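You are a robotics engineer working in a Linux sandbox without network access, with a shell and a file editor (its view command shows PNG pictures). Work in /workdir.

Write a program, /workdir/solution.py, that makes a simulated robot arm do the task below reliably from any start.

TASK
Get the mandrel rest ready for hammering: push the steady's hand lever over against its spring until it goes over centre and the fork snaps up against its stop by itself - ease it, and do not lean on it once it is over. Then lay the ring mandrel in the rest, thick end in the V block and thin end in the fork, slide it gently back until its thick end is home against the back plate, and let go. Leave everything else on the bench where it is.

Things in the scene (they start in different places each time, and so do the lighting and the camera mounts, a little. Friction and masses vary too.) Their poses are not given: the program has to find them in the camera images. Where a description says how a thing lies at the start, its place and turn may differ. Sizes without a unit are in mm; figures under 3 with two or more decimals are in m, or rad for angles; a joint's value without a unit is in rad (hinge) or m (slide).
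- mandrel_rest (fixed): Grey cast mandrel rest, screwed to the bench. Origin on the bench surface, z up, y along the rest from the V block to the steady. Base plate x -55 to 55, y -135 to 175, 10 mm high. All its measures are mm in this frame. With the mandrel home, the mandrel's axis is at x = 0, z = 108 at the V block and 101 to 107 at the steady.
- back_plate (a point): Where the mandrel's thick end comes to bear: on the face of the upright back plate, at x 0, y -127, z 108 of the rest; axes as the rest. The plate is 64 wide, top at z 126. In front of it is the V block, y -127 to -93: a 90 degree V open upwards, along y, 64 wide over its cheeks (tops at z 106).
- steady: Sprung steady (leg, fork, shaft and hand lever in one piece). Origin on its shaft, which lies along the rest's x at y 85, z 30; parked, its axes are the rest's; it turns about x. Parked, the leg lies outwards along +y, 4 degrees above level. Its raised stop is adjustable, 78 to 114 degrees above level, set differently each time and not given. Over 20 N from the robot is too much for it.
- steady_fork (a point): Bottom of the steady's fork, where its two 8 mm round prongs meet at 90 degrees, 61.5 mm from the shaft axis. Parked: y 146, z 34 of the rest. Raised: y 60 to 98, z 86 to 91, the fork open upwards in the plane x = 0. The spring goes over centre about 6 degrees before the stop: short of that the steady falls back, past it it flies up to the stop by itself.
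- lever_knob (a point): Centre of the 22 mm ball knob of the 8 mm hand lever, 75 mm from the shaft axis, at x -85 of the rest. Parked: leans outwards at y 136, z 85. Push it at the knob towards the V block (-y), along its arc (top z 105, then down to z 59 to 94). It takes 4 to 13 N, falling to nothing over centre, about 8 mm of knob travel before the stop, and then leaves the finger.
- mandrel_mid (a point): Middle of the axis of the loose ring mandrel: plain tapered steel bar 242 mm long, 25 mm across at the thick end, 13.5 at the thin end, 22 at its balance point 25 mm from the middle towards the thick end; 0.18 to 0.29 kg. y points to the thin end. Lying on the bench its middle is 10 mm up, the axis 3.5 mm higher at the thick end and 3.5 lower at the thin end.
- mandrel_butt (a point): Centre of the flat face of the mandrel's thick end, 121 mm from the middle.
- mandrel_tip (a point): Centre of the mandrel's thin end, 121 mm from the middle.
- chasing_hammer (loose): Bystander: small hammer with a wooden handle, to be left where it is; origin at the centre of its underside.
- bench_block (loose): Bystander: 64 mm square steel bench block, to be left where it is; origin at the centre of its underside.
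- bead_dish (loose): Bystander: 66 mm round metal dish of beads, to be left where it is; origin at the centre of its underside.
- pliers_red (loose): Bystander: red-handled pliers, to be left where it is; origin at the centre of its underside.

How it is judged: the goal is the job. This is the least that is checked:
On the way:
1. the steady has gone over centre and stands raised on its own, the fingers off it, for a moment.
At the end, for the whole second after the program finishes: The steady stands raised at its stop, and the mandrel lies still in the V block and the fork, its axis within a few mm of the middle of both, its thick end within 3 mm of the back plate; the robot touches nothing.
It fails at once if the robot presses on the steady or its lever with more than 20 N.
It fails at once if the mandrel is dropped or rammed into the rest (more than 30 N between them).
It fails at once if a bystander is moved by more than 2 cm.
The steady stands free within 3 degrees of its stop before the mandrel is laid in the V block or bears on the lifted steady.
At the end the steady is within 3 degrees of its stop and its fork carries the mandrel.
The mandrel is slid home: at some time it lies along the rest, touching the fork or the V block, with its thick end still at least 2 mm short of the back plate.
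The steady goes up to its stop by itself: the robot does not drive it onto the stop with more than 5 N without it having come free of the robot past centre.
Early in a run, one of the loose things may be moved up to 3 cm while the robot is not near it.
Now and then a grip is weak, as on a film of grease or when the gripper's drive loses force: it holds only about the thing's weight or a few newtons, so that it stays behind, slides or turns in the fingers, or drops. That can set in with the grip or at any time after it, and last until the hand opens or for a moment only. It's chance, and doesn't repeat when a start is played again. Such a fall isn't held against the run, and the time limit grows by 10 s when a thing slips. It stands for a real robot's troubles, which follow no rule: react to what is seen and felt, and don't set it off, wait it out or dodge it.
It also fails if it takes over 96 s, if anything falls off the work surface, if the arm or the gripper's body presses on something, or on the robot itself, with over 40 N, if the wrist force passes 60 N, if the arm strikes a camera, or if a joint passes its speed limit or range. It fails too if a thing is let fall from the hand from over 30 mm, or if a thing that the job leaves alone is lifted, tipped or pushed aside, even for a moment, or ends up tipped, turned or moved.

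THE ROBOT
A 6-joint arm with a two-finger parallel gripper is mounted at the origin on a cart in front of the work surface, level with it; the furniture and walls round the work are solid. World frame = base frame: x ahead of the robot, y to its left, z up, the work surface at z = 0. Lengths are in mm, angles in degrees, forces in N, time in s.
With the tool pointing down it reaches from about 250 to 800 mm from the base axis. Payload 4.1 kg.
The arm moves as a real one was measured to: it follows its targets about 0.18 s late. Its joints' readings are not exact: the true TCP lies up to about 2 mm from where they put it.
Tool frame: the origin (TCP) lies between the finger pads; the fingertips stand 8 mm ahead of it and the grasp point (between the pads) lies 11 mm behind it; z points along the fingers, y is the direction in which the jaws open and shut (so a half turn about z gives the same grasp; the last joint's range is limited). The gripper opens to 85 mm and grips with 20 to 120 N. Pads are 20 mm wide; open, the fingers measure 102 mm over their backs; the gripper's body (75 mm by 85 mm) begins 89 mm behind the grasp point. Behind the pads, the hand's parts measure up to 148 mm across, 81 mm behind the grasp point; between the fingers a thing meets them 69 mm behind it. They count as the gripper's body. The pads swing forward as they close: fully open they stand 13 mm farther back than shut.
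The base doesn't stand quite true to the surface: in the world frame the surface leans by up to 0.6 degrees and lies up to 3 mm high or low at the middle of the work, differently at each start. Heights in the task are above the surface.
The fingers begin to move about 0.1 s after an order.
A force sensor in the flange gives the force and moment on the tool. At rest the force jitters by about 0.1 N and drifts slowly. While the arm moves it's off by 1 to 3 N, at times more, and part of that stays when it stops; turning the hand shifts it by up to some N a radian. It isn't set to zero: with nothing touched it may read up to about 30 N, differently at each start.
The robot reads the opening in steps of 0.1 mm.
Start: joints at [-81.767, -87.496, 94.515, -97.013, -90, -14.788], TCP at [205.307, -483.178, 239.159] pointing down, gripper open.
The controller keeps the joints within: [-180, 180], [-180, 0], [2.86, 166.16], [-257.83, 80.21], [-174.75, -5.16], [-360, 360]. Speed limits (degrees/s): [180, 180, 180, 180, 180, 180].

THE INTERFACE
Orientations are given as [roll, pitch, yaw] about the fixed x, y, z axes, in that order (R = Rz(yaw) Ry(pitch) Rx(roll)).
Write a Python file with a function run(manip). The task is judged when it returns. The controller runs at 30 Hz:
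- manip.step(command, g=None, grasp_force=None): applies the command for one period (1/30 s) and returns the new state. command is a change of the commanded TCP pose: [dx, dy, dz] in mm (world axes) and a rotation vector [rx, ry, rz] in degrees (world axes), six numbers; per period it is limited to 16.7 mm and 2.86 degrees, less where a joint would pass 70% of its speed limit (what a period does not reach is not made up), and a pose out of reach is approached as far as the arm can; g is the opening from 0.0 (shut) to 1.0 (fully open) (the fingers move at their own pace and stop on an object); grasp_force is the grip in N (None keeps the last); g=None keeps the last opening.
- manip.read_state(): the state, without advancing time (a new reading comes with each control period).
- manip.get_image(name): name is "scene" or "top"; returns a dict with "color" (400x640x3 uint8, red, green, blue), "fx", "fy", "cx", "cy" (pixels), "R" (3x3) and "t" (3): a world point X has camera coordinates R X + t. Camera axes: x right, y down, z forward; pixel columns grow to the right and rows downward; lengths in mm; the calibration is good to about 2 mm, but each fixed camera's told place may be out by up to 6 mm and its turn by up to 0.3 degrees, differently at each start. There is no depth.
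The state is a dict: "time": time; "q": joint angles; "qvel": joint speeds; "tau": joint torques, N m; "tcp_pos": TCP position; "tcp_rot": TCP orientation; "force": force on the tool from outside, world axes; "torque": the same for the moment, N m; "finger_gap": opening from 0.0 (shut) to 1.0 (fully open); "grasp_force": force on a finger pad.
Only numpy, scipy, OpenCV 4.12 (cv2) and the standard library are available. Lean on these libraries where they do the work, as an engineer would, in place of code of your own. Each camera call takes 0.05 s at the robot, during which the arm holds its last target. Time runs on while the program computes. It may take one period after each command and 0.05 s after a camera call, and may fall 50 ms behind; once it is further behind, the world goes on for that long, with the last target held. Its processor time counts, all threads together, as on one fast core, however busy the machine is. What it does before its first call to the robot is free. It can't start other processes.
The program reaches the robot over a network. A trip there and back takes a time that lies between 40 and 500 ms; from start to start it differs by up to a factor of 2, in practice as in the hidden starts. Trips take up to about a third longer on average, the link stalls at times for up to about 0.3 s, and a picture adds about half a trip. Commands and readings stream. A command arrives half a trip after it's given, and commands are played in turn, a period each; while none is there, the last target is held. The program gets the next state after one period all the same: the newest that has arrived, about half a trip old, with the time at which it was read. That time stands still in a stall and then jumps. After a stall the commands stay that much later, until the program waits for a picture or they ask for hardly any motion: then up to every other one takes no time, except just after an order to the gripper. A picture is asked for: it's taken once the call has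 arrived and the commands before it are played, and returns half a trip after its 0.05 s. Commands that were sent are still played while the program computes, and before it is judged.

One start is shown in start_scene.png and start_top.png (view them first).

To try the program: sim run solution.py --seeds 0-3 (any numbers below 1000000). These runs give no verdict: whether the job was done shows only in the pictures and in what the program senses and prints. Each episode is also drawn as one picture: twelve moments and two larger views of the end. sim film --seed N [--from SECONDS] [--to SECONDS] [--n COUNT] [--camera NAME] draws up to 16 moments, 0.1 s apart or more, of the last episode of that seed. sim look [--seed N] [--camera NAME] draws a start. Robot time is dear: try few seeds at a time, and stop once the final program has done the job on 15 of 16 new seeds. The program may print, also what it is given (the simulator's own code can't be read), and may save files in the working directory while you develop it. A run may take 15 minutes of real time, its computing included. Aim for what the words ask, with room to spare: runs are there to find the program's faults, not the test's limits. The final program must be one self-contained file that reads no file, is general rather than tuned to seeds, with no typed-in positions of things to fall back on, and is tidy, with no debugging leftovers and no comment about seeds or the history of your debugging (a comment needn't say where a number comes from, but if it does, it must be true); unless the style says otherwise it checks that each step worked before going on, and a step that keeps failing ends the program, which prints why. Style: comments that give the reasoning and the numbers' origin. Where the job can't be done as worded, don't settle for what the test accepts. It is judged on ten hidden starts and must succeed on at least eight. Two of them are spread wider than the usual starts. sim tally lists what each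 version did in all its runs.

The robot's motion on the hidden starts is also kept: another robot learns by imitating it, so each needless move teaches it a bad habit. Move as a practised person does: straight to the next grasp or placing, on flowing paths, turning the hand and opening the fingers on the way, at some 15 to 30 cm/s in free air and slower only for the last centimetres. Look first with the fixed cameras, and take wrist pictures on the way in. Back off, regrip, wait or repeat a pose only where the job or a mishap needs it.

View /workdir/start_scene.png

View /workdir/start_top.png

```bash
cd /workdir; ls -la; sim --help; sim run --help; sim look --help; sim film --help; nproc; python3 -c "import numpy,scipy,cv2;print(numpy.__version__,scipy.__version__,cv2.__version__)"
```

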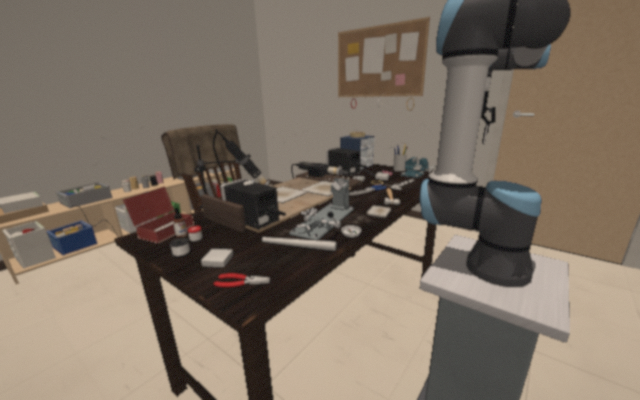

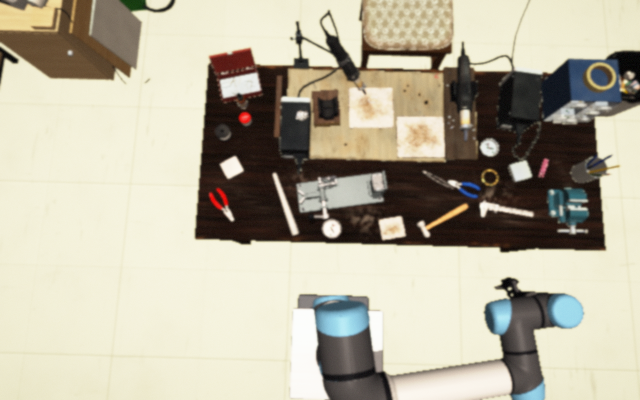

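```text
total 672
drwxr-xr-x  3 agent agent   4096 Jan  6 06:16 .
drwxr-xr-x 23 root  root    4096 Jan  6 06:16 ..
drwxr-xr-x  2 agent agent   4096 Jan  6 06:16 pics
-rw-r--r--  1 agent agent 337966 Jan  1  1970 start_scene.png
-rw-r--r--  1 agent agent 334280 Jan  1  1970 start_top.png
usage: sim [-h] {run,look,film,tally} ...

positional arguments:
  {run,look,film,tally}

options:
  -h, --help            show this help message and exit
usage: sim run [-h] [--seeds SEEDS] [--film] program

positional arguments:
  program

options:
  -h, --help     show this help message and exit
  --seeds SEEDS
  --film
usage: sim look [-h] [--seed SEED] [--camera CAMERA]

options:
  -h, --help       show this help message and exit
  --seed SEED
  --camera CAMERA
usage: sim film [-h] [--seed SEED] [--from START] [--to STOP] [--n N]
                [--camera CAMERA]

options:
  -h, --help       show this help message and exit
  --seed SEED
  --from START
  --to STOP
  --n N
  --camera CAMERA
4
2.3.5 1.16.1 4.12.0
```

```bash
cd /workdir; mkdir -p data; cat > grab.py <<'E'
import numpy as np, pickle, time, os
def run(m):
    s=m.read_state(); print(s)
    d={'s':s}
    for n in ('top','scene','top','scene'):
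        im=m.get_image(n); d.setdefault(n,[]).append(im)
        print(n,m.read_state()['time'],{k:v for k,v in im.items() if k!='color'})
    k=len([f for f in os.listdir('/workdir/data') if f.startswith('g')])
    pickle.dump(d,open('/workdir/data/g%03d.pkl'%k,'wb'))
E
time sim run grab.py --seeds 0-1; ls data pics; sim look --seed 2; ls . pics
```

```text
seed 0: ran (1.82 s)
  peaks (forces smoothed over 0.04 s; joint_speed as a share of its limit): {'wrist_N': 0.05, 'joint_speed': 0.0}
  printed:
    {'time': 0.0, 'q': array([-81.76680694, -87.49615571,  94.51534707, -97.01321387,
           -90.00021046, -14.78849906]), 'qvel': array([ 0.06499609, -0.01732487, -0.0284701 , -0.05794641, -0.02004133,
           -0.01199785]), 'tau': array([-9.36664493e-02, -2.47100650e+01, -2.29933600e+01, -2.53802674e+00,
           -3.26728385e-03,  3.26527748e-03]), 'tcp_pos': array([ 205.30695673, -483.17690487,  239.15471578]), 'tcp_rot': array([-1.79998678e+02,  5.83319877e-03, -6.69783078e+01]), 'force': array([ 2.32909971,  4.23652409, -7.08086748]), 'torque': array([ 0.13737739, -0.01246888,  0.03876383]), 'grasp_force': 0.0, 'finger_gap': 1.000304449648712}
    top 0.1 {'fx': 422.9305680500033, 'fy': 422.9305680500033, 'cx': 323.92143318268944, 'cy': 201.40273311295388, 'R': array([[ 0.00259416, -0.9999909 , -0.00338658],
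           [-0.98418118, -0.0019532 , -0.17715412],
           [ 0.1771459 ,  0.00379257, -0.9841773 ]]), 't': array([  68.07005004,  552.48687788, 1458.33216074])}
    scene 0.225 {'fx': 294.2352575225007, 'fy': 294.2352575225007, 'cx': 323.368795376293, 'cy': 202.13849761105934, 'R': array([[-0.81153389, -0.58365153, -0.02763391],
           [-0.18867632,  0.30651693, -0.93297836],
           [ 0.55300451, -0.75192969, -0.3588701 ]]), 't': array([439.47929511, 167.5536201 , 752.56800649])}
    top 0.3583 {'fx': 422.9305680500033, 'fy': 422.9305680500033, 'cx': 323.92143318268944, 'cy': 201.40273311295388, 'R': array([[ 0.00259416, -0.9999909 , -0.00338658],
           [-0.98418118, -0.0019532 , -0.17715412],
           [ 0.1771459 ,  0.00379257, -0.9841773 ]]), 't': array([  68.07005004,  552.48687788, 1458.33216074])}
    scene 0.4917 {'fx': 294.2352575225007, 'fy': 294.2352575225007, 'cx': 323.368795376293, 'cy': 202.13849761105934, 'R': array([[-0.81153389, -0.58365153, -0.02763391],
           [-0.18867632,  0.30651693, -0.93297836],
           [ 0.55300451, -0.75192969, -0.3588701 ]]), 't': array([439.47929511, 167.5536201 , 752.56800649])}
seed 1: ran (2.07 s)
  peaks (forces smoothed over 0.04 s; joint_speed as a share of its limit): {'wrist_N': 0.02, 'joint_speed': 0.0}
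  printed:
    {'time': 0.0, 'q': array([-81.76680694, -87.49615571,  94.51534707, -97.01321387,
           -90.00021046, -14.78781151]), 'qvel': array([-0.01457955,  0.01032839, -0.04332789, -0.01320574,  0.04926693,
            0.04740654]), 'tau': array([ 2.09469505e-01, -2.49200006e+01, -2.29683094e+01, -2.52816317e+00,
            2.08109456e-02,  7.61543667e-03]), 'tcp_pos': array([ 205.30695673, -483.17690487,  239.15471578]), 'tcp_rot': array([-1.79998678e+02,  5.83321464e-03, -6.69789954e+01]), 'force': array([ 0.56458106, -4.20992271, -1.83051444]), 'torque': array([0.01880653, 0.0067861 , 0.00588202]), 'grasp_force': 0.0, 'finger_gap': 1.000304449648712}
    top 0.1333 {'fx': 422.9305680500033, 'fy': 422.9305680500033, 'cx': 323.92143318268944, 'cy': 201.40273311295388, 'R': array([[-0.01906499, -0.99981247,  0.00339742],
           [-0.98889981,  0.01835588, -0.14744565],
           [ 0.14735564, -0.00617075, -0.98906432]]), 't': array([  62.76460705,  518.23471964, 1467.81585395])}
    scene 0.35 {'fx': 294.2352575225007, 'fy': 294.2352575225007, 'cx': 323.368795376293, 'cy': 202.13849761105934, 'R': array([[-0.78771391, -0.61603756,  0.00212408],
           [-0.2261172 ,  0.28592044, -0.93119306],
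           [ 0.57304258, -0.73399402, -0.36452019]]), 't': array([480.55903027, 179.9189223 , 745.88644827])}
    top 0.5417 {'fx': 422.9305680500033, 'fy': 422.9305680500033, 'cx': 323.92143318268944, 'cy': 201.40273311295388, 'R': array([[-0.01906499, -0.99981247,  0.00339742],
           [-0.98889981,  0.01835588, -0.14744565],
           [ 0.14735564, -0.00617075, -0.98906432]]), 't': array([  62.76460705,  518.23471964, 1467.81585395])}
    scene 0.725 {'fx': 294.2352575225007, 'fy': 294.2352575225007, 'cx': 323.368795376293, 'cy': 202.13849761105934, 'R': array([[-0.78771391, -0.61603756,  0.00212408],
           [-0.2261172 ,  0.28592044, -0.93119306],
           [ 0.57304258, -0.73399402, -0.36452019]]), 't': array([480.55903027, 179.9189223 , 745.88644827])}
2 run
data:
g000.pkl
g001.pkl

pics:
picture: /workdir/pics/look_1.png
.:
data
grab.py
pics
start_scene.png
start_top.png

pics:
look_1.png

real	0m15.388s
user	0m0.041s
sys	0m0.008s
```

View /workdir/pics/look_1.png

```bash
cd /workdir; sim look --seed 2 --camera top; sim look --seed 2 --camera foo; cat > v.py <<'E'
import pickle,cv2,numpy as np,sys
rows=[]
for k in (0,1):
    d=pickle.load(open('data/g%03d.pkl'%k,'rb'))
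    a=d['top'][0]['color'][140:260,250:430]; b=d['scene'][0]['color'][160:280,230:410]
    rows.append(np.hstack([cv2.resize(x,None,fx=5,fy=5,interpolation=cv2.INTER_CUBIC) for x in (a,b)]))
    print(np.std(d['top'][0]['color'].astype(float)-d['top'][1]['color']))
cv2.imwrite('v.png',np.vstack(rows)[...,::-1])
E
python3 v.py; file pics/*
```

View /workdir/v.png

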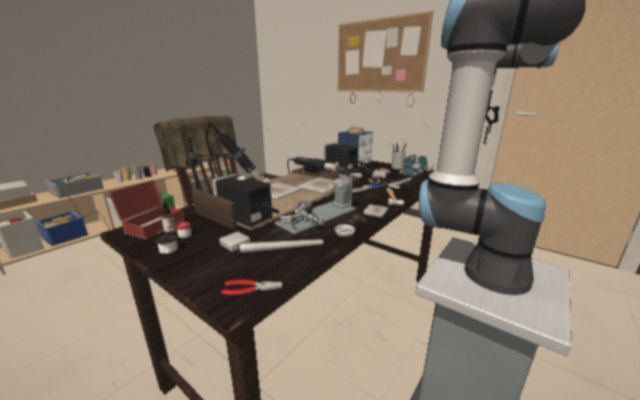

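```text
picture: /workdir/pics/look_2.png
1.6128473867387727
1.539307056491843
refused: cameras: scene, top
bash: file: command not found
```

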